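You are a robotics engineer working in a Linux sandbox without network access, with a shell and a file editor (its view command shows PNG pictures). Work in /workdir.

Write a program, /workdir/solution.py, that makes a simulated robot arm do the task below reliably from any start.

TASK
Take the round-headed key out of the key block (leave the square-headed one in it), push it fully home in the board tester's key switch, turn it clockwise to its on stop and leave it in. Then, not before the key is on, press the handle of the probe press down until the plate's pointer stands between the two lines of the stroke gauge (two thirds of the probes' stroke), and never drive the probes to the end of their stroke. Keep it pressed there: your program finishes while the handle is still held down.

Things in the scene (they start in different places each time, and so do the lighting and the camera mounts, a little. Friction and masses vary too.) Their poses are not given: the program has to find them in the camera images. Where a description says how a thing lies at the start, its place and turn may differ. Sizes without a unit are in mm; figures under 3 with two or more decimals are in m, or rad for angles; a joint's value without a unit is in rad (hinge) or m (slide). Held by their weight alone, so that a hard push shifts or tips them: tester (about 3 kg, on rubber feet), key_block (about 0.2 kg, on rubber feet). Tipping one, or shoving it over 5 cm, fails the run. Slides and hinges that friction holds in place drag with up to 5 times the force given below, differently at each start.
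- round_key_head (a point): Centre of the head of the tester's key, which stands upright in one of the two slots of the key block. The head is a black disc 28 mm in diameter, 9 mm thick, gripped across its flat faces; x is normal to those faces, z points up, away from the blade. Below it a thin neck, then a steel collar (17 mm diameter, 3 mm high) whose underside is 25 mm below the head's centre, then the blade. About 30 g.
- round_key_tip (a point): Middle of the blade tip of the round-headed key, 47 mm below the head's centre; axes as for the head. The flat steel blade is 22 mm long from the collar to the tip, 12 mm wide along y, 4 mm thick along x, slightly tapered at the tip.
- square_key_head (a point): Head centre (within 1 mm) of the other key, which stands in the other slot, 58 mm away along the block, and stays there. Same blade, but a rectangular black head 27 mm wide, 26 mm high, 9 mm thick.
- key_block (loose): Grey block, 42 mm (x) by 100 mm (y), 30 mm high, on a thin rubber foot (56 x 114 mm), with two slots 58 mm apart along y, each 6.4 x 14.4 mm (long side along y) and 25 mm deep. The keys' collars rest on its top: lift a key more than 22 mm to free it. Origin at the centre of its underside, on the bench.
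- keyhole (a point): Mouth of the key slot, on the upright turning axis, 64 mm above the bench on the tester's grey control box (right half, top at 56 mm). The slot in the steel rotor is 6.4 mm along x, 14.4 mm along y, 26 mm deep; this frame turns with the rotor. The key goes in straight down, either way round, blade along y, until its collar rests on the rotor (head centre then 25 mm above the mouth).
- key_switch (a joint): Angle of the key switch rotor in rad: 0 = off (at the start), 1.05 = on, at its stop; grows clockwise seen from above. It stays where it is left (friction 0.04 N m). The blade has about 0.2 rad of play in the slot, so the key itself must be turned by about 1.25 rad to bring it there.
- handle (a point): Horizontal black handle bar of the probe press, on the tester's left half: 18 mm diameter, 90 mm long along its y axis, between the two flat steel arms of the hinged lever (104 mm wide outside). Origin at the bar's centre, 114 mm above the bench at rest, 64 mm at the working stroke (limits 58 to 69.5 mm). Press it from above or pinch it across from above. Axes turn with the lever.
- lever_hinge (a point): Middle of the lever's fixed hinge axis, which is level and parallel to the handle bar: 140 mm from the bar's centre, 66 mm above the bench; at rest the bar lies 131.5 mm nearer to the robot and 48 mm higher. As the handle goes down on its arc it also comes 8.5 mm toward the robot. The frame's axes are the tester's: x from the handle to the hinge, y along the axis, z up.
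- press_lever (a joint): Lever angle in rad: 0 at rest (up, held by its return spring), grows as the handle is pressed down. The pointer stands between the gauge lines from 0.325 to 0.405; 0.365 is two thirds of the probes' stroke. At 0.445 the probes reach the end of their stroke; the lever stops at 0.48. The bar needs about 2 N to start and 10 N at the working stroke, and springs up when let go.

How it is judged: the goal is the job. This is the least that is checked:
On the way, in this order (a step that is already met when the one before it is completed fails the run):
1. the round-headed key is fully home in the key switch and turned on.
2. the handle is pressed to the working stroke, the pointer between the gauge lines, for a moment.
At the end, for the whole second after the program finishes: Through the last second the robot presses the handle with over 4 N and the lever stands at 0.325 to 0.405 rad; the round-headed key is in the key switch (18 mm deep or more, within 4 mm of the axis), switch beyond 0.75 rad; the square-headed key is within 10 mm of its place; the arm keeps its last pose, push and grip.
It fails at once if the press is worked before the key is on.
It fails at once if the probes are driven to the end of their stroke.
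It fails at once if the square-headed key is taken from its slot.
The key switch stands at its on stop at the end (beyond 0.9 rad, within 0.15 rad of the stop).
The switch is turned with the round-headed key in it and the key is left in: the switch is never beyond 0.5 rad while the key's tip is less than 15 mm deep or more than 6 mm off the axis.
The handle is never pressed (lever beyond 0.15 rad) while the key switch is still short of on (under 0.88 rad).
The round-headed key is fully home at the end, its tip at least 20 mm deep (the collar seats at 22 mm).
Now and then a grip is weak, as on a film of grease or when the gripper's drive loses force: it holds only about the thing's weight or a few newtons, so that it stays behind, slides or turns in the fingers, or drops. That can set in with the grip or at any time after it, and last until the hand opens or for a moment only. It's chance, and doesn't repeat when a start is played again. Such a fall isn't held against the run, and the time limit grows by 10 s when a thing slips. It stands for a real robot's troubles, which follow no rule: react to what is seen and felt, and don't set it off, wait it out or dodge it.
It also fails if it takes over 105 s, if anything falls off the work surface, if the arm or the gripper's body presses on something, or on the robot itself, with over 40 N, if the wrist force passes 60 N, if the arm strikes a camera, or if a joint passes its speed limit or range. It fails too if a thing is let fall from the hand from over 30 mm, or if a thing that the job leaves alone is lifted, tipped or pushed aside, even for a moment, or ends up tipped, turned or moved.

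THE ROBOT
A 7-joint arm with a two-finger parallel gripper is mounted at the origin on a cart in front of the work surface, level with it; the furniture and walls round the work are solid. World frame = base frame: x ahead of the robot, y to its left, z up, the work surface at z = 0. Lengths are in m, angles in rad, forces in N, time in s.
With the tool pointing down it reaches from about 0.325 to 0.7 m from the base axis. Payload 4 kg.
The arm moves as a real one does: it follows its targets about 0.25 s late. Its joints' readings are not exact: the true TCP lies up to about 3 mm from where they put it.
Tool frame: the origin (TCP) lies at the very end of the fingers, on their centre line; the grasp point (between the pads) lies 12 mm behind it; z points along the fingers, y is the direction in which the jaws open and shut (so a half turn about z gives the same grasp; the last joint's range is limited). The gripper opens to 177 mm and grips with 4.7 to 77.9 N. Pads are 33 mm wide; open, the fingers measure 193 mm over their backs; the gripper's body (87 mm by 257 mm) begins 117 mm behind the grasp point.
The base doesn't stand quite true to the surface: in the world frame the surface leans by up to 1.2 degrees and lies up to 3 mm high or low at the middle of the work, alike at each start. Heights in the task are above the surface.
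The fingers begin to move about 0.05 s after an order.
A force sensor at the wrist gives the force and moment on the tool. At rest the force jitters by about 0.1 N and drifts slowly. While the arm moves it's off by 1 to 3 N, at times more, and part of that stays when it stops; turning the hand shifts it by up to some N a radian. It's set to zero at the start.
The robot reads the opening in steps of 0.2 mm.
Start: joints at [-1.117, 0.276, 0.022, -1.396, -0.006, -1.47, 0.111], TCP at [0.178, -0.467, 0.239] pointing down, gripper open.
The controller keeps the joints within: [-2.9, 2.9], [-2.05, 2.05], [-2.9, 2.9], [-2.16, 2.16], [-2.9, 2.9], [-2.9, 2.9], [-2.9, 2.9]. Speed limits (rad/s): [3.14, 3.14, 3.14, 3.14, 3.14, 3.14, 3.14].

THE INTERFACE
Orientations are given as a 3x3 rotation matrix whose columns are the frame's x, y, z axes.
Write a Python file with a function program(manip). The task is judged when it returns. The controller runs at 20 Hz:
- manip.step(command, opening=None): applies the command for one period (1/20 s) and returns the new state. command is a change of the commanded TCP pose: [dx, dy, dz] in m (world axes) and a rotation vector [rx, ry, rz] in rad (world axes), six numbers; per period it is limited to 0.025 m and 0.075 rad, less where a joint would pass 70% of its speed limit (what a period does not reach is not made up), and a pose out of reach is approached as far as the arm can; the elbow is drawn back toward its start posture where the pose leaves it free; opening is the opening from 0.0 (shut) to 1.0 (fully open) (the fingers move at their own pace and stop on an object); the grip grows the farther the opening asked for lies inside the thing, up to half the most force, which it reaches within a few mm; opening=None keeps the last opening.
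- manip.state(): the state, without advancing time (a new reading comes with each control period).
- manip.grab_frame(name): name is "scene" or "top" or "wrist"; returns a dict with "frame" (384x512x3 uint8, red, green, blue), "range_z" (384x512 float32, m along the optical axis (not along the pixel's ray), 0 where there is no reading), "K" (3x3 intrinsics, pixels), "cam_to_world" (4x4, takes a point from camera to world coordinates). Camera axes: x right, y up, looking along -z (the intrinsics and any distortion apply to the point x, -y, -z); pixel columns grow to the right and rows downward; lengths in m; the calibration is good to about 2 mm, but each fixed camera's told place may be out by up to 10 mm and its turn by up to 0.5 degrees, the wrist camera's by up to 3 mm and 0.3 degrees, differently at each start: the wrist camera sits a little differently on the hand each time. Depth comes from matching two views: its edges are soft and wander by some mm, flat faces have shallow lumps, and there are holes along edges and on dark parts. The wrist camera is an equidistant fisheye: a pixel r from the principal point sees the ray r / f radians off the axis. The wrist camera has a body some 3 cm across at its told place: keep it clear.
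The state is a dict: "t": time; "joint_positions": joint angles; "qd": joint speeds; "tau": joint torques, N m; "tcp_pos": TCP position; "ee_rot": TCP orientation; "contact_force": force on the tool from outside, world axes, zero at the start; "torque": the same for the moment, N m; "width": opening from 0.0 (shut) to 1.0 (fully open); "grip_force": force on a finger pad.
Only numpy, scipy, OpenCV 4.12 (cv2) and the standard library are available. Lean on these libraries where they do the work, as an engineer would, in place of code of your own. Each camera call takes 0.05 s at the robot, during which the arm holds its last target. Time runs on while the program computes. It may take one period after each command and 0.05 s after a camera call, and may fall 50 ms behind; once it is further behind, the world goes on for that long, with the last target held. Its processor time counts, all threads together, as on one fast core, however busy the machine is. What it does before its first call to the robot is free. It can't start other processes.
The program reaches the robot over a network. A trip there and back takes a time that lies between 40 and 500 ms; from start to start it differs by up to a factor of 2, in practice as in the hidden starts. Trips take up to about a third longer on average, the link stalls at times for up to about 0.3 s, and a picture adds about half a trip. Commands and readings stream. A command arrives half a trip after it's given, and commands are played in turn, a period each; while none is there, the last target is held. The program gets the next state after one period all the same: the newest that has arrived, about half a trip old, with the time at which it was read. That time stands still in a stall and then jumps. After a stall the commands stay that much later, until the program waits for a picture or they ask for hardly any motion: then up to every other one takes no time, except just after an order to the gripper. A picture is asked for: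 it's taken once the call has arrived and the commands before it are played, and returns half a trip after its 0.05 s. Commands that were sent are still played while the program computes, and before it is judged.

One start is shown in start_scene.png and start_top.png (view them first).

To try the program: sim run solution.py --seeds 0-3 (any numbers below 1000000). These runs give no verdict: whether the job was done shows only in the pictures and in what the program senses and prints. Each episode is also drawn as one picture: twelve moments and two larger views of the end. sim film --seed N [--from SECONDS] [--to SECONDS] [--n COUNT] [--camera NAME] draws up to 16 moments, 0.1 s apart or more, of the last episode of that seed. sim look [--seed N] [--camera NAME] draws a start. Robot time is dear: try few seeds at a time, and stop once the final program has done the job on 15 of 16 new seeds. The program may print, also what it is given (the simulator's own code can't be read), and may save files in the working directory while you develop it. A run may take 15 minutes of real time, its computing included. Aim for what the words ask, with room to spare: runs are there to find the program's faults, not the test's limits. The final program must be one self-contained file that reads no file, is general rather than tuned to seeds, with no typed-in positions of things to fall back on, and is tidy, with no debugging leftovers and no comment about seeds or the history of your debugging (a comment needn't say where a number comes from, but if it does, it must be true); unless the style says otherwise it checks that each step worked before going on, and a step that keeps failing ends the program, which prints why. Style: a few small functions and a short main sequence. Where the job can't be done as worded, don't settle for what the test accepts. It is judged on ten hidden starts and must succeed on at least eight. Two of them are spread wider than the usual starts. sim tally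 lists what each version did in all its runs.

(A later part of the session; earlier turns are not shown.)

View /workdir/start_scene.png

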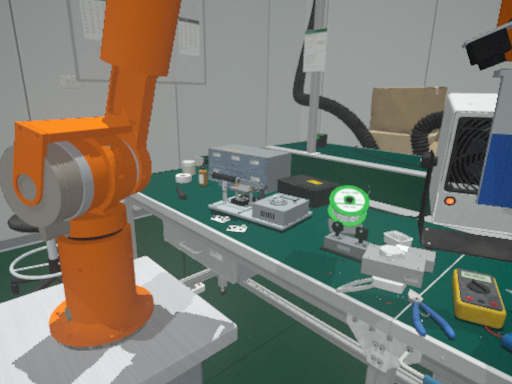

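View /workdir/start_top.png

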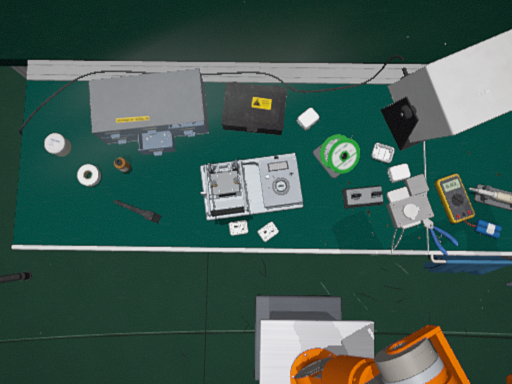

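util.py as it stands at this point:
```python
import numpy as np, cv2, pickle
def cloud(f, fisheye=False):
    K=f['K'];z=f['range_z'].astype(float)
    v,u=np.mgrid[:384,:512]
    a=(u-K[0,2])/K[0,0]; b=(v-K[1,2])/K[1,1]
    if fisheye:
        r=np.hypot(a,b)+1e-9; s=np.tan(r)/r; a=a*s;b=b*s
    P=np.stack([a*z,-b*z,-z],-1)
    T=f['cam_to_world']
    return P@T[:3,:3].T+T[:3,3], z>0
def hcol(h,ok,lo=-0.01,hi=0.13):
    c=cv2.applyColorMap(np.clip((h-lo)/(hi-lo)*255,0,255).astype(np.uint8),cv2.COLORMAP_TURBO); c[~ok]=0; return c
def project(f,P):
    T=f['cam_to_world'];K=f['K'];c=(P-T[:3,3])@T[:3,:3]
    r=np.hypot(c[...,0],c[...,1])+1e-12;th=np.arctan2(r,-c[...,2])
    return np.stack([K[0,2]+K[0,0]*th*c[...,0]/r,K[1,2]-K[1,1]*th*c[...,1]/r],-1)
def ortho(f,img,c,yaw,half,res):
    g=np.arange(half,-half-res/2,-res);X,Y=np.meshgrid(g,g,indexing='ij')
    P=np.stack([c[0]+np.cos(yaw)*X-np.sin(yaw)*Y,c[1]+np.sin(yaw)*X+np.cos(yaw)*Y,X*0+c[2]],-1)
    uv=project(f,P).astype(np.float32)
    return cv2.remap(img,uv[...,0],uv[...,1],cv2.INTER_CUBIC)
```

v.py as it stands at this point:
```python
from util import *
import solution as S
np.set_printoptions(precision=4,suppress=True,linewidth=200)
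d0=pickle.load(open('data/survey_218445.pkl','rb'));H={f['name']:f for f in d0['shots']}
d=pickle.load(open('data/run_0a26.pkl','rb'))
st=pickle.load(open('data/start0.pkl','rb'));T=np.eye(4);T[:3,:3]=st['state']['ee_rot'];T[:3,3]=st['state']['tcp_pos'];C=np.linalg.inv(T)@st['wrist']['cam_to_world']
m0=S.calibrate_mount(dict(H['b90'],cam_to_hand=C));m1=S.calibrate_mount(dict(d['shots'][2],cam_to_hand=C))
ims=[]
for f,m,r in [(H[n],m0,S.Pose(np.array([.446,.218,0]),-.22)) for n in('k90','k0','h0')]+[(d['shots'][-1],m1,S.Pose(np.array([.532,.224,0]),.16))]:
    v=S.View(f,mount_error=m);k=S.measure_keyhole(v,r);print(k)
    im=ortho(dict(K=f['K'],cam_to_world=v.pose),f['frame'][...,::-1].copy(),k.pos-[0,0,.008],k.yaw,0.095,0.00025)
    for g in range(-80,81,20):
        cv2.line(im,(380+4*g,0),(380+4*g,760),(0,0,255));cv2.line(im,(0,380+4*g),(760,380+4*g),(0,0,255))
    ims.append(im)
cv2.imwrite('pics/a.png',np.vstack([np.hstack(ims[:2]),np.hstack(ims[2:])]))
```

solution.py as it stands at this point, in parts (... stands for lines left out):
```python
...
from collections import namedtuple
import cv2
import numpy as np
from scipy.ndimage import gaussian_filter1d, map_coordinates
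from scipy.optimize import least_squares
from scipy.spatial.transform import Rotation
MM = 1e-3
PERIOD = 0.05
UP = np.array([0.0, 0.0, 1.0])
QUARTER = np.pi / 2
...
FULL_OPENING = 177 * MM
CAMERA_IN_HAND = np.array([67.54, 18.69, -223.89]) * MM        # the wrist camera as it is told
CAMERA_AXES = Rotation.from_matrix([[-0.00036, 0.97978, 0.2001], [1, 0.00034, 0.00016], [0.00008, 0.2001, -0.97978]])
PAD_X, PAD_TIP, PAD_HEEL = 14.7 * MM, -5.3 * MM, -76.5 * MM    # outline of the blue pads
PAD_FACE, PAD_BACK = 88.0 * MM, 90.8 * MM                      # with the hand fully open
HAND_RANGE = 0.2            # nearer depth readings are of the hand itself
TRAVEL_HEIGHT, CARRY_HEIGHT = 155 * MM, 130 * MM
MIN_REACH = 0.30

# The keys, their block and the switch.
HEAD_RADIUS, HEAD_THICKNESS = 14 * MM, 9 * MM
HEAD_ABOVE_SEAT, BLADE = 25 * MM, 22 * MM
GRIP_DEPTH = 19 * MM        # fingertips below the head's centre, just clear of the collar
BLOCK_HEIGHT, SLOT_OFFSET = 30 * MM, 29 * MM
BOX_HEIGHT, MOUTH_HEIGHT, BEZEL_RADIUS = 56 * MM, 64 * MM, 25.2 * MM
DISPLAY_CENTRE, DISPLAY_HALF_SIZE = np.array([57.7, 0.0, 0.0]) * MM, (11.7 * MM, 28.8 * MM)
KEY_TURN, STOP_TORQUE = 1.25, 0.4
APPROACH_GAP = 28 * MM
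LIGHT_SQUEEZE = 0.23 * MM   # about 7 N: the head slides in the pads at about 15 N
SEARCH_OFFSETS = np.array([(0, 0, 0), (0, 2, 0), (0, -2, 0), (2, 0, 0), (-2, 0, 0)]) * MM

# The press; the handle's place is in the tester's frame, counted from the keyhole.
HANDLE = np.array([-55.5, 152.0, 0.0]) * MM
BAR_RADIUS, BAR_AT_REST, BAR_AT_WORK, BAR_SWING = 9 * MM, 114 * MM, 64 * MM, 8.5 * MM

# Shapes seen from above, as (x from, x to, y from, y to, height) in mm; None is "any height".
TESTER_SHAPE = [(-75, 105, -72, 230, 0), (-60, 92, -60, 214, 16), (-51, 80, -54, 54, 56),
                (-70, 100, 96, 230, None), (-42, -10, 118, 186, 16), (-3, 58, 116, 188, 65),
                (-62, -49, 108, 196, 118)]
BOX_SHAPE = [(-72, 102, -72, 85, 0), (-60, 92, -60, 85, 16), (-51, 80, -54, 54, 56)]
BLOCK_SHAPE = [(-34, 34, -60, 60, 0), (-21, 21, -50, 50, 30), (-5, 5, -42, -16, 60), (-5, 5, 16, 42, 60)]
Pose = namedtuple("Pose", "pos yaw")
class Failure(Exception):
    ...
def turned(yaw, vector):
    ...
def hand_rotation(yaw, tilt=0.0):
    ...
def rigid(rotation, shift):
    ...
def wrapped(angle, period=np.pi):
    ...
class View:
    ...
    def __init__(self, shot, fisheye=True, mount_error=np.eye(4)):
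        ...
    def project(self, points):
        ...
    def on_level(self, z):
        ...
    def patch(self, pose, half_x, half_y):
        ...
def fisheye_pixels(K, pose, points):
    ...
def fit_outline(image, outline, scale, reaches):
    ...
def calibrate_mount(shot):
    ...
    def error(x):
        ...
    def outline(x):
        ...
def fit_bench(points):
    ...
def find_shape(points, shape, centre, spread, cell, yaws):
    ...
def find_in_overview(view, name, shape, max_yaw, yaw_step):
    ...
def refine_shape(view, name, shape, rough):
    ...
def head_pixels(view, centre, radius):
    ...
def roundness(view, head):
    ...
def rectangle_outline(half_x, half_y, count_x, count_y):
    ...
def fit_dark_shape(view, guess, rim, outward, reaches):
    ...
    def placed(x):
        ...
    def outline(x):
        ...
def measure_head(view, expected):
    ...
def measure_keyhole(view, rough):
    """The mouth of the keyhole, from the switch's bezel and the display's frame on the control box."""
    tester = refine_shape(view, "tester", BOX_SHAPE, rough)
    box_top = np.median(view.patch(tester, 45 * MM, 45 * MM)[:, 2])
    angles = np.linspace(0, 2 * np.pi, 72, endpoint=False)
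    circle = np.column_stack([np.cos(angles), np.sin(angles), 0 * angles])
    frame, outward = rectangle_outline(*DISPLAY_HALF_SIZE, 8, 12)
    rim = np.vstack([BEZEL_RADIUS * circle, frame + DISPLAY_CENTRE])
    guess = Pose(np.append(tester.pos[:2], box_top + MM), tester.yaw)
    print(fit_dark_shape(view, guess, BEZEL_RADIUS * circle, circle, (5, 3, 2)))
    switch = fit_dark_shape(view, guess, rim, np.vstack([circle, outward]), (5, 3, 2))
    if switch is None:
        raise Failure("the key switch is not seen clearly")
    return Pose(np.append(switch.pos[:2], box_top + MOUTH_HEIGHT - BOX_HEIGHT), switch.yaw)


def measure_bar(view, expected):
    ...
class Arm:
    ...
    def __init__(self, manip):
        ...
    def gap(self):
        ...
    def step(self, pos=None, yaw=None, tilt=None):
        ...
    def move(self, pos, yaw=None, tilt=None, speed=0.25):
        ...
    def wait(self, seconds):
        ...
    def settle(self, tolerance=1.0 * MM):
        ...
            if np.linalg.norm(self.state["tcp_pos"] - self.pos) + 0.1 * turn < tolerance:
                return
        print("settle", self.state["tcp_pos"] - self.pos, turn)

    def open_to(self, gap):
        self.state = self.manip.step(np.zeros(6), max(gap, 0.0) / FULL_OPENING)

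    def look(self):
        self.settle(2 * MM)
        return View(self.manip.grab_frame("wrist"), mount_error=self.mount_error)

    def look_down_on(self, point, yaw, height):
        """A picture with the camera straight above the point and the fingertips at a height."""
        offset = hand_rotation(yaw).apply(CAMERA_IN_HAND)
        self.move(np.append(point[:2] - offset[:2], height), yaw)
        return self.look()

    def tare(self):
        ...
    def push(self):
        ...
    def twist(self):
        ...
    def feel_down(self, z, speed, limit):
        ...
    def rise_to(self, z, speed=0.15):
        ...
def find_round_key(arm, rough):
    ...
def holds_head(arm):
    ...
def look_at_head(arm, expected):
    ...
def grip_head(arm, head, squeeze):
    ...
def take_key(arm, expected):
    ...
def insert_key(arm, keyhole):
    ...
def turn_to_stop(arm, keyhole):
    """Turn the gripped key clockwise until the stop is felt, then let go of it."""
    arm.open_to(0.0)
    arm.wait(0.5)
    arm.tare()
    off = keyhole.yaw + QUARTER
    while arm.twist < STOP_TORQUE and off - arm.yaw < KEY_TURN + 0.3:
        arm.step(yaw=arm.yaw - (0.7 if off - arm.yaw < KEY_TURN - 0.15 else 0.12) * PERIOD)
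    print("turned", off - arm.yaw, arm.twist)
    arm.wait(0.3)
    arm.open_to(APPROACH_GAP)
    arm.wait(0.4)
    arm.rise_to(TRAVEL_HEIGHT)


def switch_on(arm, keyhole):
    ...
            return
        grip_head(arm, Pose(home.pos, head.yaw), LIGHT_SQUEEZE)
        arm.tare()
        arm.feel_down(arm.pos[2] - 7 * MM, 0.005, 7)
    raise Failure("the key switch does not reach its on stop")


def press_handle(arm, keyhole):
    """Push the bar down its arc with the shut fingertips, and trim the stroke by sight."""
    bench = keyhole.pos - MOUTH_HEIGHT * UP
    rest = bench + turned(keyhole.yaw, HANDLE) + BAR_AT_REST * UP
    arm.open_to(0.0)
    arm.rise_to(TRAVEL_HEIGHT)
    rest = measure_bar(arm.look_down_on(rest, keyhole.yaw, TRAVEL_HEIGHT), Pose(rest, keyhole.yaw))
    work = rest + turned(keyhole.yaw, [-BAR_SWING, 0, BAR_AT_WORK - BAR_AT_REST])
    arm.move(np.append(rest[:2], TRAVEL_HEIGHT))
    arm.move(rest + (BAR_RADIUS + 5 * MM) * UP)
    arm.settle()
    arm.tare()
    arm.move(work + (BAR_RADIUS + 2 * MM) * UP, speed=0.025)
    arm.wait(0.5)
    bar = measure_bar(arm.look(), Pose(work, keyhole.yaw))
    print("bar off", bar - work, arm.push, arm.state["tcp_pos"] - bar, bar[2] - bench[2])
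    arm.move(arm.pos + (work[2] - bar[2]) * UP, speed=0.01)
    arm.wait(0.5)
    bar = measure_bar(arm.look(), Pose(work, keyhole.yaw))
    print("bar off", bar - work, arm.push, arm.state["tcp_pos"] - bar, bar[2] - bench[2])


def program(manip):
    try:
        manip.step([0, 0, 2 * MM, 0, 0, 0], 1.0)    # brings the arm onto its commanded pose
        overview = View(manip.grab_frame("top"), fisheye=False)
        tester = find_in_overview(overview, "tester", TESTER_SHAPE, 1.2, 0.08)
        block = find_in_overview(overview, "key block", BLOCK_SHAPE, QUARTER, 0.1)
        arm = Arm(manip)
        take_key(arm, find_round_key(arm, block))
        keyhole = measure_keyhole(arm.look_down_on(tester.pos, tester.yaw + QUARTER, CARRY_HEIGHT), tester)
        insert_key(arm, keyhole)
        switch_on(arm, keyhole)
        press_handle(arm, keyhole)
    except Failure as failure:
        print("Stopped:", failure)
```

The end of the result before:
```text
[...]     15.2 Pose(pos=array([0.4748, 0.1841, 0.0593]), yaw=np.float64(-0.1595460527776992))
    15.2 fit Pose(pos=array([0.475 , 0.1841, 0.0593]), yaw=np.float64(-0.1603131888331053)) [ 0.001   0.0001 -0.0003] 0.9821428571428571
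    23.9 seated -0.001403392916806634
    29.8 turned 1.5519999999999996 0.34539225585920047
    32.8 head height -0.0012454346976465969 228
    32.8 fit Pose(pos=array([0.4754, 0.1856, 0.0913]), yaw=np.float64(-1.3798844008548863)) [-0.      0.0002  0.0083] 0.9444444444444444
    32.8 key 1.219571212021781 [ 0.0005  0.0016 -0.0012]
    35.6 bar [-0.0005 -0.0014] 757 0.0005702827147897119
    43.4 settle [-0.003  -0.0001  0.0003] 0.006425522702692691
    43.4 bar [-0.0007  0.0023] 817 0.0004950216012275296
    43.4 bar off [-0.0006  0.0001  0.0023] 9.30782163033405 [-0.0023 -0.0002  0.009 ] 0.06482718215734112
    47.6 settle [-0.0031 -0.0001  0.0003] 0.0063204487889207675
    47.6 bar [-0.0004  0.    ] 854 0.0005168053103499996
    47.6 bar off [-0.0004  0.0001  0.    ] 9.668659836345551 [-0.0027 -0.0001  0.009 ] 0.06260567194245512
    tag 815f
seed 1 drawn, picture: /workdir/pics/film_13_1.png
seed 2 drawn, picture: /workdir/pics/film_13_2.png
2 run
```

```bash
cd /workdir; cat > v.py <<'E'
from util import *
np.set_printoptions(precision=2,suppress=True,linewidth=200)
d=pickle.load(open('data/run_815f.pkl','rb'))
L=d['log'];p=L[12]['tcp_pos'].copy()
for i,l in enumerate(L):
    if i>12:p=p+l['cmd'][:3]
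    t=l['t']
    if (19<t<30.8 or 38<t<42) and i%3==0: print(round(t,2),(l['tcp_pos']-p)*1e3,l['tcp_pos']*1e3,round(np.arctan2(l['ee_rot'][1,0],l['ee_rot'][0,0])+.16-1.571,3),round(l['width']*177,2),round(l['grip_force'],1),l['contact_force'],l['torque'])
S=d['shots'][1:]
cv2.imwrite('pics/a.png',np.vstack([np.hstack([cv2.resize(f['frame'][40:290,80:400,::-1],None,fx=1.6,fy=1.6,interpolation=cv2.INTER_CUBIC) for f in S[i:i+3]]) for i in (0,3)]))
E
python3 v.py
```

View /workdir/pics/a.png

View /workdir/pics/film_13_2.png

```text
19.17 [-0.1  -0.01  3.22] [474.86 184.06 100.55] -0.001 8.84 7.4 [-1.26  1.11 -0.2 ] [ 0.02  0.   -0.01]
19.32 [-0.11 -0.02  2.18] [474.85 184.05  98.32] -0.001 8.84 7.4 [-1.04  0.96 -0.21] [ 0.01 -0.01  0.02]
19.47 [-0.07  0.    2.73] [474.89 184.08  97.67] -0.001 8.84 7.4 [-0.73  0.89 -0.27] [ 0.02 -0.    0.02]
19.62 [-0.09 -0.02  3.7 ] [474.87 184.05  97.44] -0.001 8.84 7.4 [-1.13  0.77 -0.54] [ 0.   -0.01  0.  ]
19.77 [-0.19 -0.05  4.73] [474.77 184.02  97.26] -0.001 8.84 7.4 [-0.93  0.81 -0.25] [ 0.02 -0.01 -0.  ]
19.93 [0.07 0.07 5.52] [475.03 184.15  96.86] -0.0 8.84 7.4 [-1.22  1.04 -0.43] [ 0.02 -0.01  0.01]
20.07 [-0.03  0.    5.72] [474.93 184.08  95.85] -0.001 8.84 7.4 [-1.05  0.82 -0.28] [0.03 0.02 0.02]
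20.21 [-0.05  0.01  5.82] [474.91 184.08  94.76] -0.001 8.84 7.4 [-1.18  1.06 -0.54] [ 0.01 -0.01  0.  ]
20.38 [-0.07  0.01  5.7 ] [474.89 184.08  93.44] -0.001 8.84 7.4 [-0.97  0.79 -0.72] [ 0.01 -0.01  0.02]
20.52 [-0.07 -0.    5.7 ] [474.89 184.07  92.24] -0.001 8.84 7.4 [-1.27  0.81 -0.69] [ 0.01 -0.01  0.01]
20.67 [-0.07 -0.01  5.77] [474.89 184.06  91.11] -0.001 8.84 7.4 [-0.83  0.96 -0.29] [-0.01  0.01  0.02]
20.82 [-0.08 -0.    5.77] [474.89 184.07  89.91] -0.001 8.84 7.4 [-1.3   0.96 -0.19] [0.02 0.   0.02]
20.96 [-0.07 -0.02  5.84] [474.89 184.05  88.78] -0.001 8.84 7.4 [-0.83  0.61 -0.19] [ 0.02 -0.01  0.  ]
21.11 [-0.08 -0.01  5.83] [474.88 184.06  87.56] -0.001 8.84 7.4 [-1.05  1.24 -0.2 ] [ 0.01 -0.02  0.01]
21.26 [-0.07  0.    5.84] [474.89 184.07  86.38] -0.001 8.84 7.4 [-1.37  1.24 -0.3 ] [-0.01 -0.01  0.01]
21.39 [-0.08 -0.    5.97] [474.88 184.07  85.31] -0.001 8.84 7.4 [-0.99  0.86 -0.46] [ 0.01 -0.01  0.01]
21.56 [-0.08 -0.01  5.83] [474.88 184.07  83.97] -0.001 8.84 7.4 [-1.11  0.8  -0.32] [ 0.01 -0.    0.  ]
21.72 [-0.07 -0.    5.77] [474.89 184.07  82.71] -0.001 8.84 7.4 [-1.35  0.51  0.3 ] [ 0.03 -0.01  0.01]
21.87 [-0.09 -0.01  5.76] [474.87 184.07  81.5 ] -0.001 8.84 7.4 [-0.84  0.27 -0.21] [ 0.01 -0.01  0.01]
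22.01 [-0.07 -0.    5.03] [474.89 184.07  80.37] -0.001 8.84 7.4 [-0.68  0.33 -0.18] [0.02 0.01 0.  ]
22.16 [-0.07 -0.    3.85] [474.89 184.07  79.19] -0.001 8.84 7.4 [-1.3   0.63  0.01] [ 0.03 -0.   -0.01]
22.31 [-0.06  0.    3.39] [474.9  184.08  77.98] -0.001 8.84 7.4 [-0.93  0.96 -0.16] [ 0.02 -0.02  0.03]
22.48 [-0.08 -0.01  2.8 ] [474.88 184.07  76.64] -0.001 8.84 7.4 [-1.19  0.53 -0.24] [ 0.02 -0.01  0.  ]
22.6 [-0.09 -0.01  2.78] [474.87 184.06  75.87] -0.001 8.84 7.4 [-1.16  0.2  -0.51] [ 0.04 -0.01 -0.01]
22.77 [-0.06  0.    2.82] [474.9  184.07  75.16] -0.001 8.84 7.4 [-1.35  0.43 -0.15] [ 0.02 -0.02  0.02]
22.92 [-0.07  0.    2.85] [474.89 184.07  74.43] -0.001 8.84 7.4 [-1.05  0.79 -0.08] [ 0.   -0.02  0.  ]
23.05 [-0.06  0.01  2.95] [474.9  184.08  73.79] -0.001 8.84 7.4 [-1.36  0.82 -0.16] [-0.01  0.    0.01]
23.23 [-0.08 -0.    2.82] [474.89 184.07  72.91] -0.001 8.84 7.4 [-0.97  0.75  0.04] [ 0.03 -0.01  0.01]
23.36 [-0.07 -0.01  2.91] [474.89 184.06  72.25] -0.001 8.84 7.4 [-1.11  1.15 -0.06] [ 0.02 -0.01  0.03]
23.52 [-0.08  0.    2.83] [474.88 184.07  71.41] -0.001 8.84 7.4 [-1.44  0.72  0.06] [ 0.02 -0.    0.01]
23.67 [-0.07 -0.01  3.19] [474.89 184.06  71.03] -0.0 8.84 7.3 [-1.58  0.91  2.6 ] [0.05 0.08 0.01]
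23.81 [0.07 0.01 3.85] [475.03 184.08  70.93] -0.0 8.84 7.3 [-2.75  0.36  7.8 ] [-0.04  0.34  0.02]
23.97 [ 0.3   0.04 -0.1 ] [475.26 184.11  70.83] -0.0 8.84 7.3 [-3.37  0.3  11.41] [-0.09  0.58 -0.01]
24.11 [ 0.59  0.1  -0.18] [475.56 184.18  70.75] 0.0 8.84 7.4 [-3.75  0.48 15.24] [-0.1   0.74  0.01]
24.24 [ 0.62  0.27 -0.67] [475.58 184.34  70.27] 0.0 8.84 7.3 [-3.39  0.34 14.46] [-0.13  0.65  0.01]
24.41 [ 0.64  0.29 -0.67] [475.6  184.36  70.26] 0.001 8.84 38.9 [-3.04  0.34 13.48] [-0.06  0.54  0.01]
24.57 [ 0.6   0.25 -0.64] [475.56 184.32  70.29] 0.001 8.84 38.9 [-1.39  0.89 12.09] [0.08 0.13 0.01]
24.71 [ 0.58  0.27 -0.63] [475.54 184.34  70.3 ] 0.001 8.84 38.9 [-1.13  0.87 11.7 ] [ 0.09 -0.   -0.  ]
24.87 [ 0.59  0.27 -0.63] [475.55 184.34  70.3 ] 0.001 8.84 38.9 [-1.    0.81 11.47] [ 0.1   0.01 -0.  ]
25.02 [ 0.58  0.25 -0.63] [475.54 184.32  70.3 ] 0.0 8.84 38.9 [-0.9   1.19 11.04] [ 0.09 -0.    0.03]
25.17 [ 0.53  0.23 -0.53] [475.49 184.3   70.4 ] -0.036 8.84 38.9 [-0.55  1.29  5.87] [ 0.08 -0.02  0.01]
25.32 [ 0.38  0.13 -0.53] [475.35 184.2   70.41] -0.117 8.84 38.9 [-1.41  0.64  4.99] [0.06 0.01 0.01]
25.47 [ 0.34  0.1  -0.53] [475.3  184.17  70.4 ] -0.214 8.84 38.9 [-1.61  1.01  5.78] [0.05 0.   0.02]
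25.62 [ 0.25  0.13 -0.54] [475.21 184.2   70.39] -0.316 8.84 38.9 [-1.16  1.39  5.94] [0.07 0.02 0.07]
25.74 [ 0.16  0.15 -0.55] [475.13 184.22  70.38] -0.403 8.84 38.9 [-0.73  1.13  6.88] [0.08 0.03 0.06]
25.92 [ 0.05  0.23 -0.55] [475.01 184.3   70.39] -0.525 8.84 38.9 [0.03 0.57 5.18] [0.06 0.05 0.08]
26.05 [-0.02  0.3  -0.54] [474.94 184.37  70.39] -0.618 8.84 38.9 [-1.32  1.59  5.94] [0.05 0.03 0.05]
26.22 [-0.1   0.38 -0.55] [474.86 184.45  70.38] -0.735 8.84 38.9 [-0.97  1.59  5.73] [0.06 0.02 0.06]
26.38 [-0.18  0.47 -0.56] [474.78 184.54  70.37] -0.845 8.84 38.9 [-0.62  1.03  5.65] [0.06 0.03 0.06]
26.51 [-0.23  0.55 -0.56] [474.73 184.63  70.37] -0.938 8.84 38.9 [-0.68  0.88  5.74] [0.03 0.03 0.07]
26.68 [-0.29  0.65 -0.57] [474.67 184.72  70.36] -1.046 8.84 38.9 [-0.02  1.11  5.78] [-0.   -0.01  0.03]
26.82 [-0.31  0.71 -0.56] [474.65 184.78  70.37] -1.099 8.84 38.9 [-0.7   0.88  6.49] [0.03 0.   0.02]
26.97 [-0.33  0.73 -0.57] [474.63 184.8   70.37] -1.131 8.84 38.9 [-0.78  0.76  5.5 ] [0.03 0.   0.03]
27.12 [-0.34  0.75 -0.62] [474.62 184.82  70.31] -1.155 8.84 39.0 [-0.77  1.01  8.64] [0.01 0.   0.05]
27.27 [-0.32  0.77 -0.71] [474.64 184.84  70.23] -1.174 8.84 38.9 [-1.65  0.74 13.25] [-0.07  0.29  0.05]
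27.42 [-0.31  0.81 -0.71] [474.65 184.88  70.22] -1.192 8.84 38.9 [-2.91  0.06 13.85] [-0.2   0.5   0.05]
27.56 [-0.26  0.85 -0.69] [474.7  184.92  70.25] -1.209 8.84 38.9 [-3.16 -0.81 12.69] [-0.3   0.67  0.04]
27.73 [-0.12  0.91 -0.67] [474.84 184.98  70.27] -1.229 8.84 38.9 [-3.08 -0.05 12.24] [-0.35  0.74  0.04]
27.87 [-0.13  0.93 -0.67] [474.83 185.    70.27] -1.246 8.84 38.9 [-3.18 -0.38 11.62] [-0.3   0.68  0.04]
28.02 [-0.15  0.96 -0.67] [474.81 185.03  70.27] -1.264 8.84 38.9 [-2.36 -0.12 11.36] [-0.3   0.59  0.01]
28.18 [-0.16  0.96 -0.66] [474.8  185.03  70.28] -1.283 8.84 38.9 [-2.2  -0.15 11.07] [-0.25  0.51  0.06]
28.32 [-0.15  0.98 -0.65] [474.81 185.05  70.29] -1.3 8.84 38.9 [-2.16 -0.32 11.11] [-0.24  0.46  0.04]
28.48 [-0.18  1.   -0.65] [474.79 185.07  70.28] -1.319 8.84 39.0 [-1.22  0.15 10.75] [-0.2   0.37  0.07]
28.61 [-0.14  1.01 -0.64] [474.82 185.08  70.29] -1.334 8.84 38.9 [-1.08  0.24 10.15] [-0.17  0.27  0.09]
28.77 [-0.13  1.04 -0.64] [474.83 185.12  70.3 ] -1.351 8.84 38.9 [-0.95  0.26 10.35] [-0.15  0.21  0.12]
28.93 [-0.09  1.05 -0.63] [474.87 185.12  70.31] -1.369 8.84 38.9 [-0.74  0.75  9.7 ] [-0.13  0.1   0.13]
29.07 [-0.07  1.09 -0.62] [474.89 185.16  70.31] -1.385 8.84 39.0 [-0.03  0.1   9.32] [-0.1  -0.    0.18]
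29.22 [-0.02  1.12 -0.63] [474.94 185.19  70.31] -1.402 8.84 38.9 [-0.37 -0.13  9.91] [-0.08  0.02  0.2 ]
29.37 [ 0.    1.14 -0.63] [474.97 185.21  70.31] -1.42 8.84 38.9 [0.01 0.24 9.72] [-0.09 -0.03  0.23]
29.51 [ 0.05  1.17 -0.63] [475.01 185.24  70.3 ] -1.436 8.84 39.0 [-0.24  0.47  9.81] [-0.12 -0.    0.3 ]
29.68 [ 0.13  1.23 -0.62] [475.09 185.3   70.31] -1.456 8.84 38.9 [-0.39  0.32  9.51] [-0.1  -0.08  0.33]
29.82 [ 0.13  1.25 -0.63] [475.09 185.32  70.31] -1.472 8.84 39.0 [-0.25  0.29  9.07] [-0.12 -0.09  0.36]
29.97 [ 0.22  1.31 -0.62] [475.18 185.38  70.31] -1.49 8.84 39.0 [-0.36 -0.14  9.31] [-0.15 -0.11  0.37]
30.12 [ 0.26  1.33 -0.61] [475.22 185.41  70.32] -1.507 8.84 39.0 [0.1  0.15 8.98] [-0.11 -0.1   0.41]
30.27 [ 0.24  1.34 -0.62] [475.2  185.41  70.31] -1.523 8.84 39.0 [-0.11  0.37  9.03] [-0.09 -0.1   0.47]
30.41 [ 0.24  1.37 -0.61] [475.2  185.44  70.32] -1.532 8.84 39.0 [-0.06  0.54  9.01] [-0.1 -0.1  0.5]
30.57 [-0.25  1.61 -2.88] [474.72 185.68  69.22] -1.542 15.52 0.0 [ 0.32  0.15 -1.06] [-0.03 -0.04  0.02]
30.73 [ -0.95   0.05 -13.83] [474.01 184.12  68.78] -1.55 27.59 0.0 [-0.03  0.66  0.02] [-0.01 -0.    0.02]
38.06 [-0.08  0.15  0.26] [443.83 343.22 129.16] -1.571 0.43 0.0 [-0.02  0.81  0.18] [ 0.01 -0.01 -0.01]
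38.2 [ 0.16 -0.1   1.36] [443.87 343.   129.03] -1.572 0.43 0.0 [-0.07  0.64 -0.21] [ 0.02  0.01 -0.01]
38.35 [ 0.71 -0.38  4.36] [443.94 342.8  128.95] -1.572 0.43 0.0 [-0.06  0.59  0.1 ] [ 0.   -0.01 -0.02]
38.5 [ 1.34 -0.61  8.02] [443.99 342.66 128.91] -1.572 0.43 0.0 [-0.23  0.54  0.03] [ 0.01 -0.   -0.01]
38.65 [ 1.86 -0.66 11.4 ] [443.91 342.71 128.6 ] -1.573 0.43 0.0 [ 0.    0.91 -0.07] [0.01 0.   0.  ]
38.8 [ 2.25 -0.64 13.54] [443.72 342.82 127.04] -1.572 0.43 0.0 [-0.02  1.24 -0.36] [ 0.   -0.01  0.01]
38.95 [ 2.54 -0.89 14.48] [443.43 342.66 124.28] -1.573 0.43 1.1 [-0.27  0.87  2.19] [ 0.13  0.15 -0.01]
39.1 [ 1.78 -0.79 14.96] [442.08 342.86 121.06] -1.571 0.43 1.2 [-0.1   0.69  1.94] [ 0.06  0.06 -0.01]
39.26 [ 0.92 -0.57 14.56] [440.64 343.17 116.97] -1.57 0.43 1.7 [-2.07  0.01  3.34] [-0.25  0.42 -0.04]
39.4 [ 0.33 -0.4  14.56] [439.46 343.44 113.27] -1.571 0.43 2.2 [-3.27 -1.11  4.67] [-0.48  0.84 -0.01]
39.55 [-0.07 -0.34 14.48] [438.47 343.59 109.49] -1.57 0.43 2.8 [-5.45 -0.96  5.31] [-0.44  1.47 -0.01]
39.7 [-0.46 -0.26 14.48] [437.5  343.77 105.79] -1.569 0.43 3.1 [-6.3  -1.12  6.29] [-0.47  1.62 -0.03]
39.84 [-0.72 -0.2  14.67] [436.65 343.92 102.29] -1.569 0.43 3.3 [-6.76 -1.31  6.46] [-0.53  1.7  -0.02]
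40.01 [-1.09 -0.18 14.27] [435.7  344.04  98.19] -1.568 0.43 3.5 [-7.74 -1.48  7.5 ] [-0.53  1.88 -0.03]
40.12 [-1.07 -0.21 15.17] [435.13 344.1   95.39] -1.568 0.43 3.8 [-7.69 -1.52  7.76] [-0.52  1.96 -0.04]
40.29 [-1.33 -0.2  14.21] [434.39 344.19  91.35] -1.568 0.43 4.1 [-7.95 -1.15  8.04] [-0.54  2.05 -0.01]
40.42 [-1.66 -0.16 12.21] [433.86 344.26  88.12] -1.568 0.43 4.3 [-7.68 -1.36  8.76] [-0.58  2.04 -0.03]
40.6 [-2.23 -0.11  7.99] [433.29 344.31  83.9 ] -1.568 0.43 4.5 [-7.86 -1.66  8.84] [-0.59  2.03 -0.02]
40.75 [-2.62 -0.06  4.54] [432.9  344.36  80.45] -1.568 0.43 4.7 [-7.7  -1.6   9.81] [-0.59  1.99 -0.03]
40.9 [-2.86 -0.07  1.99] [432.66 344.36  77.9 ] -1.568 0.43 4.8 [-7.28 -1.46  9.42] [-0.62  1.93 -0.01]
41.05 [-2.96 -0.04  0.84] [432.56 344.38  76.75] -1.568 0.43 4.8 [-7.43 -1.74  9.5 ] [-0.61  1.92 -0.02]
41.2 [-2.97 -0.06  0.46] [432.55 344.37  76.37] -1.568 0.43 4.9 [-7.49 -1.85  9.83] [-0.61  1.92 -0.  ]
41.35 [-2.99 -0.06  0.36] [432.53 344.37  76.27] -1.568 0.43 4.9 [-7.42 -1.76  9.8 ] [-0.63  1.93 -0.01]
41.5 [-2.99 -0.06  0.33] [432.53 344.36  76.24] -1.568 0.43 4.9 [-7.3  -1.83  9.74] [-0.66  1.9  -0.04]
41.65 [-3.   -0.05  0.31] [432.52 344.38  76.22] -1.568 0.43 4.9 [-7.44 -1.79  9.74] [-0.64  1.91 -0.03]
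41.8 [-2.99 -0.05  0.3 ] [432.53 344.37  76.21] -1.568 0.43 4.9 [-7.43 -1.71  9.64] [-0.6   1.92 -0.02]
41.94 [-2.98 -0.06  0.3 ] [432.54 344.36  76.21] -1.568 0.43 4.9 [-7.49 -1.65  9.71] [-0.6   1.95 -0.02]
```

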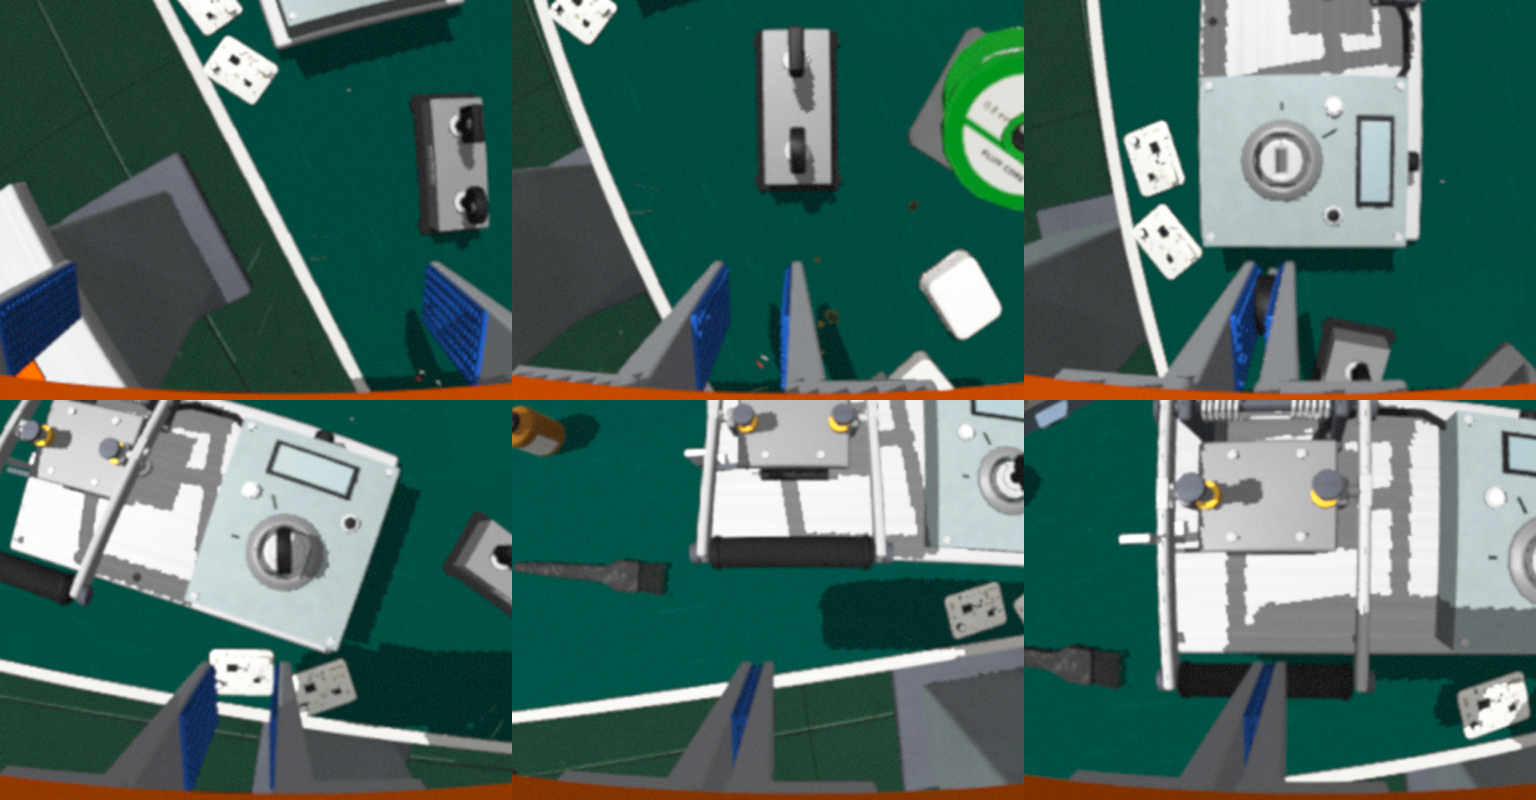

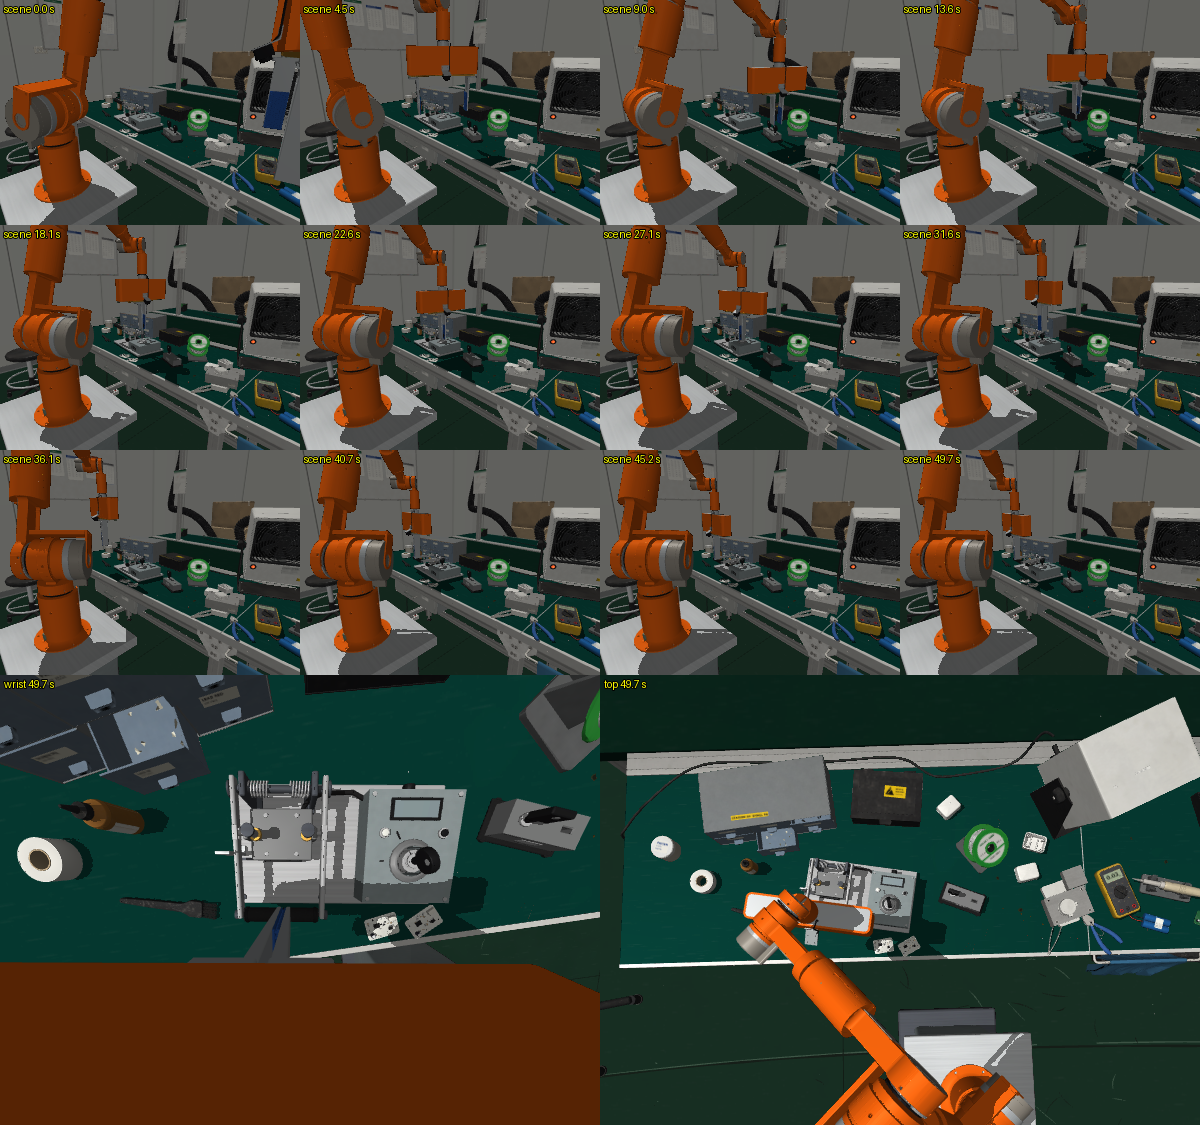

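```bash
cd /workdir; python3 - <<'E'
s=open('solution.py').read()
s=s.replace("BOX_HEIGHT, MOUTH_HEIGHT, BEZEL_RADIUS = 56 * MM,","PANEL_HEIGHT, MOUTH_HEIGHT, BEZEL_RADIUS = 57.2 * MM,").replace("- BOX_HEIGHT","- PANEL_HEIGHT")
s=s.replace("    print(fit_dark_shape(view, guess, BEZEL_RADIUS * circle, circle, (5, 3, 2)))\n","")
s=s.replace("KEY_TURN, STOP_TORQUE = 1.25, 0.4","KEY_TURN, STOP_TORQUE = 1.3, 0.28")
s=s.replace('''    arm.open_to(0.0)
    arm.wait(0.5)
    arm.tare()
    off = keyhole.yaw + QUARTER
    while arm.twist < STOP_TORQUE and off - arm.yaw < KEY_TURN + 0.3:
        arm.step(yaw=arm.yaw - (0.7 if off - arm.yaw < KEY_TURN - 0.15 else 0.12) * PERIOD)
    print("turned", off - arm.yaw, arm.twist)
    arm.wait(0.3)
    arm.open_to(APPROACH_GAP)
    arm.wait(0.4)
    arm.rise_to(TRAVEL_HEIGHT)
''','''    arm.open_to(0.0)
    arm.rise_to(arm.pos[2] + 0.7 * MM)
    arm.tare()
    on = keyhole.yaw + QUARTER - KEY_TURN
    while arm.twist < STOP_TORQUE and arm.yaw > on - 0.18:
        arm.step(yaw=arm.yaw - (0.7 if arm.yaw > on + 0.03 else 0.15) * PERIOD)
    print("turned", on - arm.yaw, arm.twist)
    arm.wait(0.3)
    arm.move(arm.pos, max(arm.yaw, on))     # unwound, the key does not spring back when let go
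    arm.wait(0.4)
    arm.open_to(APPROACH_GAP)
    arm.wait(0.3)
    arm.rise_to(TRAVEL_HEIGHT - 10 * MM)
''')
a=s.index("def press_handle");b=s.index("def program")
s=s[:a]+'''def fingertip_path(angle):
    """Where fingertips that roll on the bar are at a lever angle, from the bar's rest, in the tester's frame."""
    slope = LEVER_SLOPE - angle
    return np.array([LEVER * (np.cos(LEVER_SLOPE) - np.cos(slope)) - BAR_RADIUS * angle, 0,
                     LEVER * (np.sin(slope) - np.sin(LEVER_SLOPE)) + BAR_RADIUS])


def press_handle(arm, keyhole):
    """Push the bar down its arc with the shut fingertips, and trim the stroke by sight."""
    expected = Pose(keyhole.pos + turned(keyhole.yaw, HANDLE), keyhole.yaw)
    arm.open_to(0.0)
    arm.rise_to(TRAVEL_HEIGHT)
    rest = measure_bar(arm.look_down_on(expected.pos, keyhole.yaw, TRAVEL_HEIGHT), expected)
    arm.move(np.append(rest[:2], TRAVEL_HEIGHT - 10 * MM))
    arm.move(rest + (BAR_RADIUS + 4 * MM) * UP)
    arm.settle()
    arm.tare()
    angle, aim = -0.03, WORKING_ANGLE - 0.01
    for _ in range(4):
        for angle in np.linspace(angle, aim, int(abs(aim - angle) / 0.01) + 2):
            arm.step(rest + turned(keyhole.yaw, fingertip_path(angle)))
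            if arm.push > 25:
                arm.rise_to(TRAVEL_HEIGHT)
                raise Failure("something blocks the press handle")
        arm.wait(0.8)
        view = arm.snap()
        bar = measure_bar(view, Pose(arm.state["tcp_pos"] - BAR_RADIUS * UP, keyhole.yaw))
        seen = LEVER_SLOPE - np.arcsin(np.sin(LEVER_SLOPE) + (bar[2] - rest[2]) / LEVER)
        print("lever", seen, aim, arm.push, arm.state["contact_force"], arm.state["tcp_pos"] - arm.pos)
        if abs(seen - WORKING_ANGLE) < 0.012 and arm.push > 5:
            return
        aim = min(aim + WORKING_ANGLE - seen, WORKING_ANGLE + 0.04)
    raise Failure("the press does not settle at its working stroke")


'''+s[b:]
s=s.replace('''HANDLE = np.array([-55.5, 152.0, 0.0]) * MM
BAR_RADIUS, BAR_AT_REST, BAR_AT_WORK, BAR_SWING = 9 * MM, 114 * MM, 64 * MM, 8.5 * MM''','''HANDLE = np.array([-56.0, 152.0, 50.0]) * MM
BAR_RADIUS, LEVER = 9 * MM, 140 * MM
LEVER_SLOPE, WORKING_ANGLE = np.arctan2(48, 131.5), 0.365''')
s=s.replace('''    def look(self):
        self.settle(2 * MM)
        return View(self.manip.grab_frame("wrist"), mount_error=self.mount_error)
''','''    def snap(self):
        return View(self.manip.grab_frame("wrist"), mount_error=self.mount_error)
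''').replace('''        return self.look()
''','''        self.settle(3 * MM)
        return self.snap()
''')
open('solution.py','w').write(s)
E
cat solution.py wrap.py > dev.py; sim run dev.py --seeds 3-10 > out.txt; grep -vE "tester Pose|block Pose|scores| fit | bar " out.txt
```

```text
seed 3: ran (69.88 s, 0.47 s of it while the program computed)
  peaks (forces smoothed over 0.04 s; joint_speed as a share of its limit): {'wrist_N': 16.89, 'joint_speed': 0.27}
  printed:
    4.4 block height 0.03055298163798851 [ 0.0005 -0.0004 -0.001 ]
    4.4 roundness [np.float32(0.12565318), np.float32(0.00073927443)]
    6.6 head height 0.00014276978575886862 277
    11.1 grip 0.008836031567080044 7.441298867342994
    23.0 seated -0.00033116768862812007
    26.6 turned 0.18249999999999905 0.21711501004322145
    30.1 head height 0.0002648028607992181 268
    30.1 key 1.2114967280288198 [-0.0014  0.0002  0.0003]
    34.5 grip 0.008836031567080044 7.47268170620373
    37.5 turned 0.1839967280288199 0.22227947889548685
    41.0 head height 0.0002818818342497226 265
    41.0 key 1.2009514582592993 [-0.0014  0.0002  0.0003]
    45.4 grip 0.008836031567080044 7.459317088359967
    48.4 turned 0.18095145825929937 0.1995507168238142
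    51.9 head height -0.0002065529023348167 257
    51.9 key 1.2043729110728507 [-0.0014  0.0003 -0.0002]
    56.3 grip 0.008836031567080044 7.458082978846505
    59.3 turned 0.1843729110728508 0.18482415704749
    62.8 head height -6.0716134074823014e-05 266
    62.8 key 1.2052123433252744 [-0.0014  0.0002 -0.0001]
    67.3 grip 0.008836031567080044 7.45815830421634
    68.3 Stopped: the key switch does not reach its on stop
    tag 7c50
seed 4: ran (68.95 s, 0.44 s of it while the program computed)
  peaks (forces smoothed over 0.04 s; joint_speed as a share of its limit): {'wrist_N': 15.58, 'joint_speed': 0.26}
  printed:
    4.3 block height 0.03064636650185131 [ 0.     -0.0006  0.0018]
    4.3 roundness [np.float32(-0.03973733), np.float32(0.1517894)]
    6.7 head height -0.0012595058069522977 256
    11.1 grip 0.008836031567080044 7.448932236220571
    22.7 seated 0.0004913095120666761
    26.3 turned 0.18249999999999936 0.1747144603146603
    29.7 head height -0.00014423768430427142 278
    29.7 key 1.1113634489731374 [-0.0027  0.0017 -0.0001]
    34.1 grip 0.008836031567080044 7.369720003916882
    37.1 turned 0.18136344897313741 0.186566043779856
    40.5 head height -0.00033862719593849566 280
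    40.5 key 1.1983896263972984 [-0.0015  0.0018 -0.0003]
    45.0 grip 0.008836031567080044 7.4065611365949735
    47.7 turned 0.18338962639729842 0.20267532370127633
    51.2 head height -0.00015766443921973183 277
    51.2 key 1.2049807540206172 [-0.001   0.0019 -0.0002]
    55.6 grip 0.008836031567080044 7.390201336238533
    58.5 turned 0.18498075402061726 0.21849113007421578
    62.0 head height -0.00022382198447196133 282
    62.0 key 1.1998499790321238 [-0.0016  0.0018 -0.0002]
    66.4 grip 0.008836031567080044 7.403100488008931
    67.4 Stopped: the key switch does not reach its on stop
    tag ae1a
seed 5: stopped at 9.58 s: the arm or the gripper's body pressed on something with over 40 N (gripper body/arm wrist3 on ionising_blower_c0) (9.58 s, 0.36 s of it while the program computed)
  peaks (forces smoothed over 0.04 s; joint_speed as a share of its limit): {'wrist_N': 41.29, 'joint_speed': 0.26}
  printed:
    4.6 block height 0.030911405299867745 [ 0.0014 -0.0024  0.0001]
    4.6 roundness [np.float32(0.16712937), np.float32(0.0069312504)]
    8.5 settle [-0.0155 -0.0085 -0.0019] 0.03769353685674171
    8.5 head height 0.0012791473388207644 261
seed 6: ran (72.92 s, 0.45 s of it while the program computed)
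  peaks (forces smoothed over 0.04 s; joint_speed as a share of its limit): {'wrist_N': 16.34, 'joint_speed': 0.42}
  printed:
    5.0 block height 0.030540057230424106 [ 0.0002 -0.0001 -0.0021]
    5.0 roundness [np.float32(0.15002698), np.float32(-0.021603525)]
    7.0 head height 0.0005266179608471103 267
    11.3 grip 0.008836031567080044 7.296926676062867
    23.1 seated -0.0005934822615807078
    26.7 turned 0.17499999999999927 0.282093311993285
    30.1 head height 0.0001741753697490772 256
    30.1 key 1.1913199798944247 [-0.0014  0.001   0.0002]
    34.5 grip 0.008836031567080044 7.347708523739129
    37.5 turned 0.18381997989442478 0.22476891186242182
    40.9 head height 0.00022540428320173833 257
    40.9 key 1.1695345491600653 [-0.0015  0.001   0.0002]
    45.3 grip 0.008836031567080044 7.35152421228122
    48.3 turned 0.18453454916006534 0.22668825501501316
    51.8 head height 0.0004308260720946311 259
    51.8 key 1.1866697446166286 [-0.0015  0.001   0.0004]
    56.0 grip 0.008836031567080044 7.365342871053144
    58.9 turned 0.1866697446166286 0.26607022012776205
    62.3 head height 0.00031171496279221167 256
    62.3 key 1.2286602552232098 [-0.0015  0.001   0.0003]
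    69.7 lever 0.34882626462590655 0.355 9.332964764724506 [-3.3146 -0.4625  9.3894] [ 0.0001 -0.0005  0.0015]
    71.0 lever 0.36449597069045886 0.3711737353740934 9.819282524887658 [-3.5751 -0.9822  9.8758] [ 0.0001 -0.0005  0.0011]
    tag 7c87
seed 7: ran (40.36 s, 0.5 s of it while the program computed)
  peaks (forces smoothed over 0.04 s; joint_speed as a share of its limit): {'wrist_N': 14.42, 'joint_speed': 0.26}
  printed:
    4.2 block height 0.03078557028751218 [ 0.0014 -0.0002 -0.0005]
    4.2 roundness [np.float32(-0.012989698), np.float32(0.15973978)]
    6.3 head height -0.0006809077390520432 303
    10.7 grip 0.008836031567080044 7.3519381089136004
    22.6 seated 0.00032956018151371336
    26.2 turned 0.18249999999999927 0.19184336628585474
    29.6 head height 0.0003630194953952587 273
    29.6 key 1.243267717573367 [-0.001   0.0016  0.0004]
    37.0 lever 0.35052475449946124 0.355 9.234200949154289 [-2.7624 -1.0327  9.5342] [ 0.0003 -0.0005  0.0012]
    38.4 lever 0.36450002880469884 0.36947524550053873 9.704161282881904 [-2.7997 -0.828  10.0042] [ 0.0003 -0.0005  0.0012]
    tag 83dd
seed 8: ran (89.63 s, 0.53 s of it while the program computed)
  peaks (forces smoothed over 0.04 s; joint_speed as a share of its limit): {'wrist_N': 16.17, 'joint_speed': 0.28}
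  printed:
    5.1 block height 0.030693055144448363 [ 0.0019  0.0001 -0.0003]
    5.1 roundness [np.float32(0.16273569), np.float32(0.027999876)]
    7.8 head height -0.0001305879073879787 255
    12.9 grip 0.010775648252536638 0.1407140283845365
    14.8 the key stayed behind
    16.1 head height -0.00012603620337624938 249
    21.1 grip 0.008836031567080044 7.404036355437711
    34.5 seated 0.00017352871185578878
    38.1 turned 0.18249999999999894 0.0763721100402616
    41.8 head height -4.2205241578399666e-05 254
    41.8 key 1.0997891347788409 [-0.0021  0.0006 -0.    ]
    46.8 grip 0.008836031567080044 7.380716006155126
    50.1 turned 0.18478913477884112 0.1547062307850467
    53.7 head height 0.000331203898902413 258
    53.7 key 1.1652544493629302 [-0.001   0.001   0.0003]
    58.7 grip 0.008836031567080044 7.373573973309249
    61.9 turned 0.18025444936293028 0.17145401804469246
    65.5 head height -3.4710580900779164e-05 238
    65.5 key 1.1710895229568874 [-0.0018  0.0005 -0.    ]
    70.5 grip 0.008836031567080044 7.372510990826413
    73.7 turned 0.18608952295688747 0.03182241533853743
    77.3 head height 0.0003409274665106543 243
    77.3 key 1.2255463131667332 [-0.0019  0.0005  0.0003]
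    85.7 lever 0.34730209947889085 0.355 9.409029650169332 [ 2.0115 -1.1061  9.4984] [ 0.0003 -0.0005  0.0016]
    87.3 lever 0.36446586829028055 0.3726979005211091 9.697290068522658 [ 1.5497 -1.11    9.7866] [ 0.0003 -0.0005  0.0013]
    tag 8a47
seed 9: ran (42.35 s, 0.44 s of it while the program computed)
  peaks (forces smoothed over 0.04 s; joint_speed as a share of its limit): {'wrist_N': 14.47, 'joint_speed': 0.38}
  printed:
    5.2 block height 0.03055091567995606 [ 0.     -0.0002 -0.0011]
    5.2 roundness [np.float32(0.1410792), np.float32(0.05930394)]
    9.0 settle [-0.003   0.0023  0.0013] 0.009938084880945034
    9.0 head height -0.00027938384109372355 307
    13.4 grip 0.008836031567080044 7.472815228393301
    24.6 seated 1.209568955178042e-05
    28.2 turned 0.18249999999999894 0.23579008325193201
    31.7 head height -8.740040853102982e-05 317
    31.7 key 1.2457886789526054 [-0.0005  0.0014 -0.0001]
    39.1 lever 0.3431632242175666 0.355 9.379876607270488 [-0.3593 -0.6587  9.1011] [ 0.0005 -0.0007  0.0012]
    40.5 lever 0.36534531211664123 0.37683677578243335 9.917170185645242 [-0.7789 -1.1308  9.6384] [ 0.0004 -0.0007  0.0011]
    tag b78f
seed 10: ran (73.97 s, 0.38 s of it while the program computed)
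  peaks (forces smoothed over 0.04 s; joint_speed as a share of its limit): {'wrist_N': 14.02, 'joint_speed': 0.28}
  printed:
    4.9 block height 0.030417235230129316 [0.0028 0.0005 0.002 ]
    4.9 roundness [np.float32(0.10186305), np.float32(0.19597103)]
    7.3 head height -0.00020281505664813265 261
    12.1 grip 0.008836031567080044 7.432968322536908
    24.8 seated -0.00014995814581901523
    28.4 turned 0.18249999999999933 0.18145304878742474
    32.1 head height -5.475692956342926e-05 263
    32.1 key 1.1909512762381365 [-0.0009  0.001  -0.0001]
    36.9 grip 0.008836031567080044 7.438956188270822
    39.9 turned 0.18345127623813648 0.17406660855827494
    43.5 head height 1.3891500275448054e-05 262
    43.5 key 1.1805701717388282 [-0.0008  0.0011  0.    ]
    48.3 grip 0.008836031567080044 7.434705487685278
    51.3 turned 0.1805701717388282 0.1403913411406611
    54.9 head height 0.00016607262657299116 262
    54.9 key 1.1741521112051778 [-0.001   0.001   0.0002]
    59.7 grip 0.008836031567080044 7.434613028308377
    62.8 turned 0.18165211120517785 0.1570307188266816
    66.4 head height 0.00016824766845748018 262
    66.4 key 1.1841317563634406 [-0.0008  0.0011  0.0002]
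    71.2 grip 0.008836031567080044 7.4362878513056785
    72.3 Stopped: the key switch does not reach its on stop
    tag 176b
seed 3 drawn, picture: /workdir/pics/film_21_3.png
seed 4 drawn, picture: /workdir/pics/film_21_4.png
seed 5 drawn, picture: /workdir/pics/film_21_5.png
seed 6 drawn, picture: /workdir/pics/film_21_6.png
seed 7 drawn, picture: /workdir/pics/film_21_7.png
seed 8 drawn, picture: /workdir/pics/film_21_8.png
seed 9 drawn, picture: /workdir/pics/film_21_9.png
seed 10 drawn, picture: /workdir/pics/film_21_10.png
8 run
```

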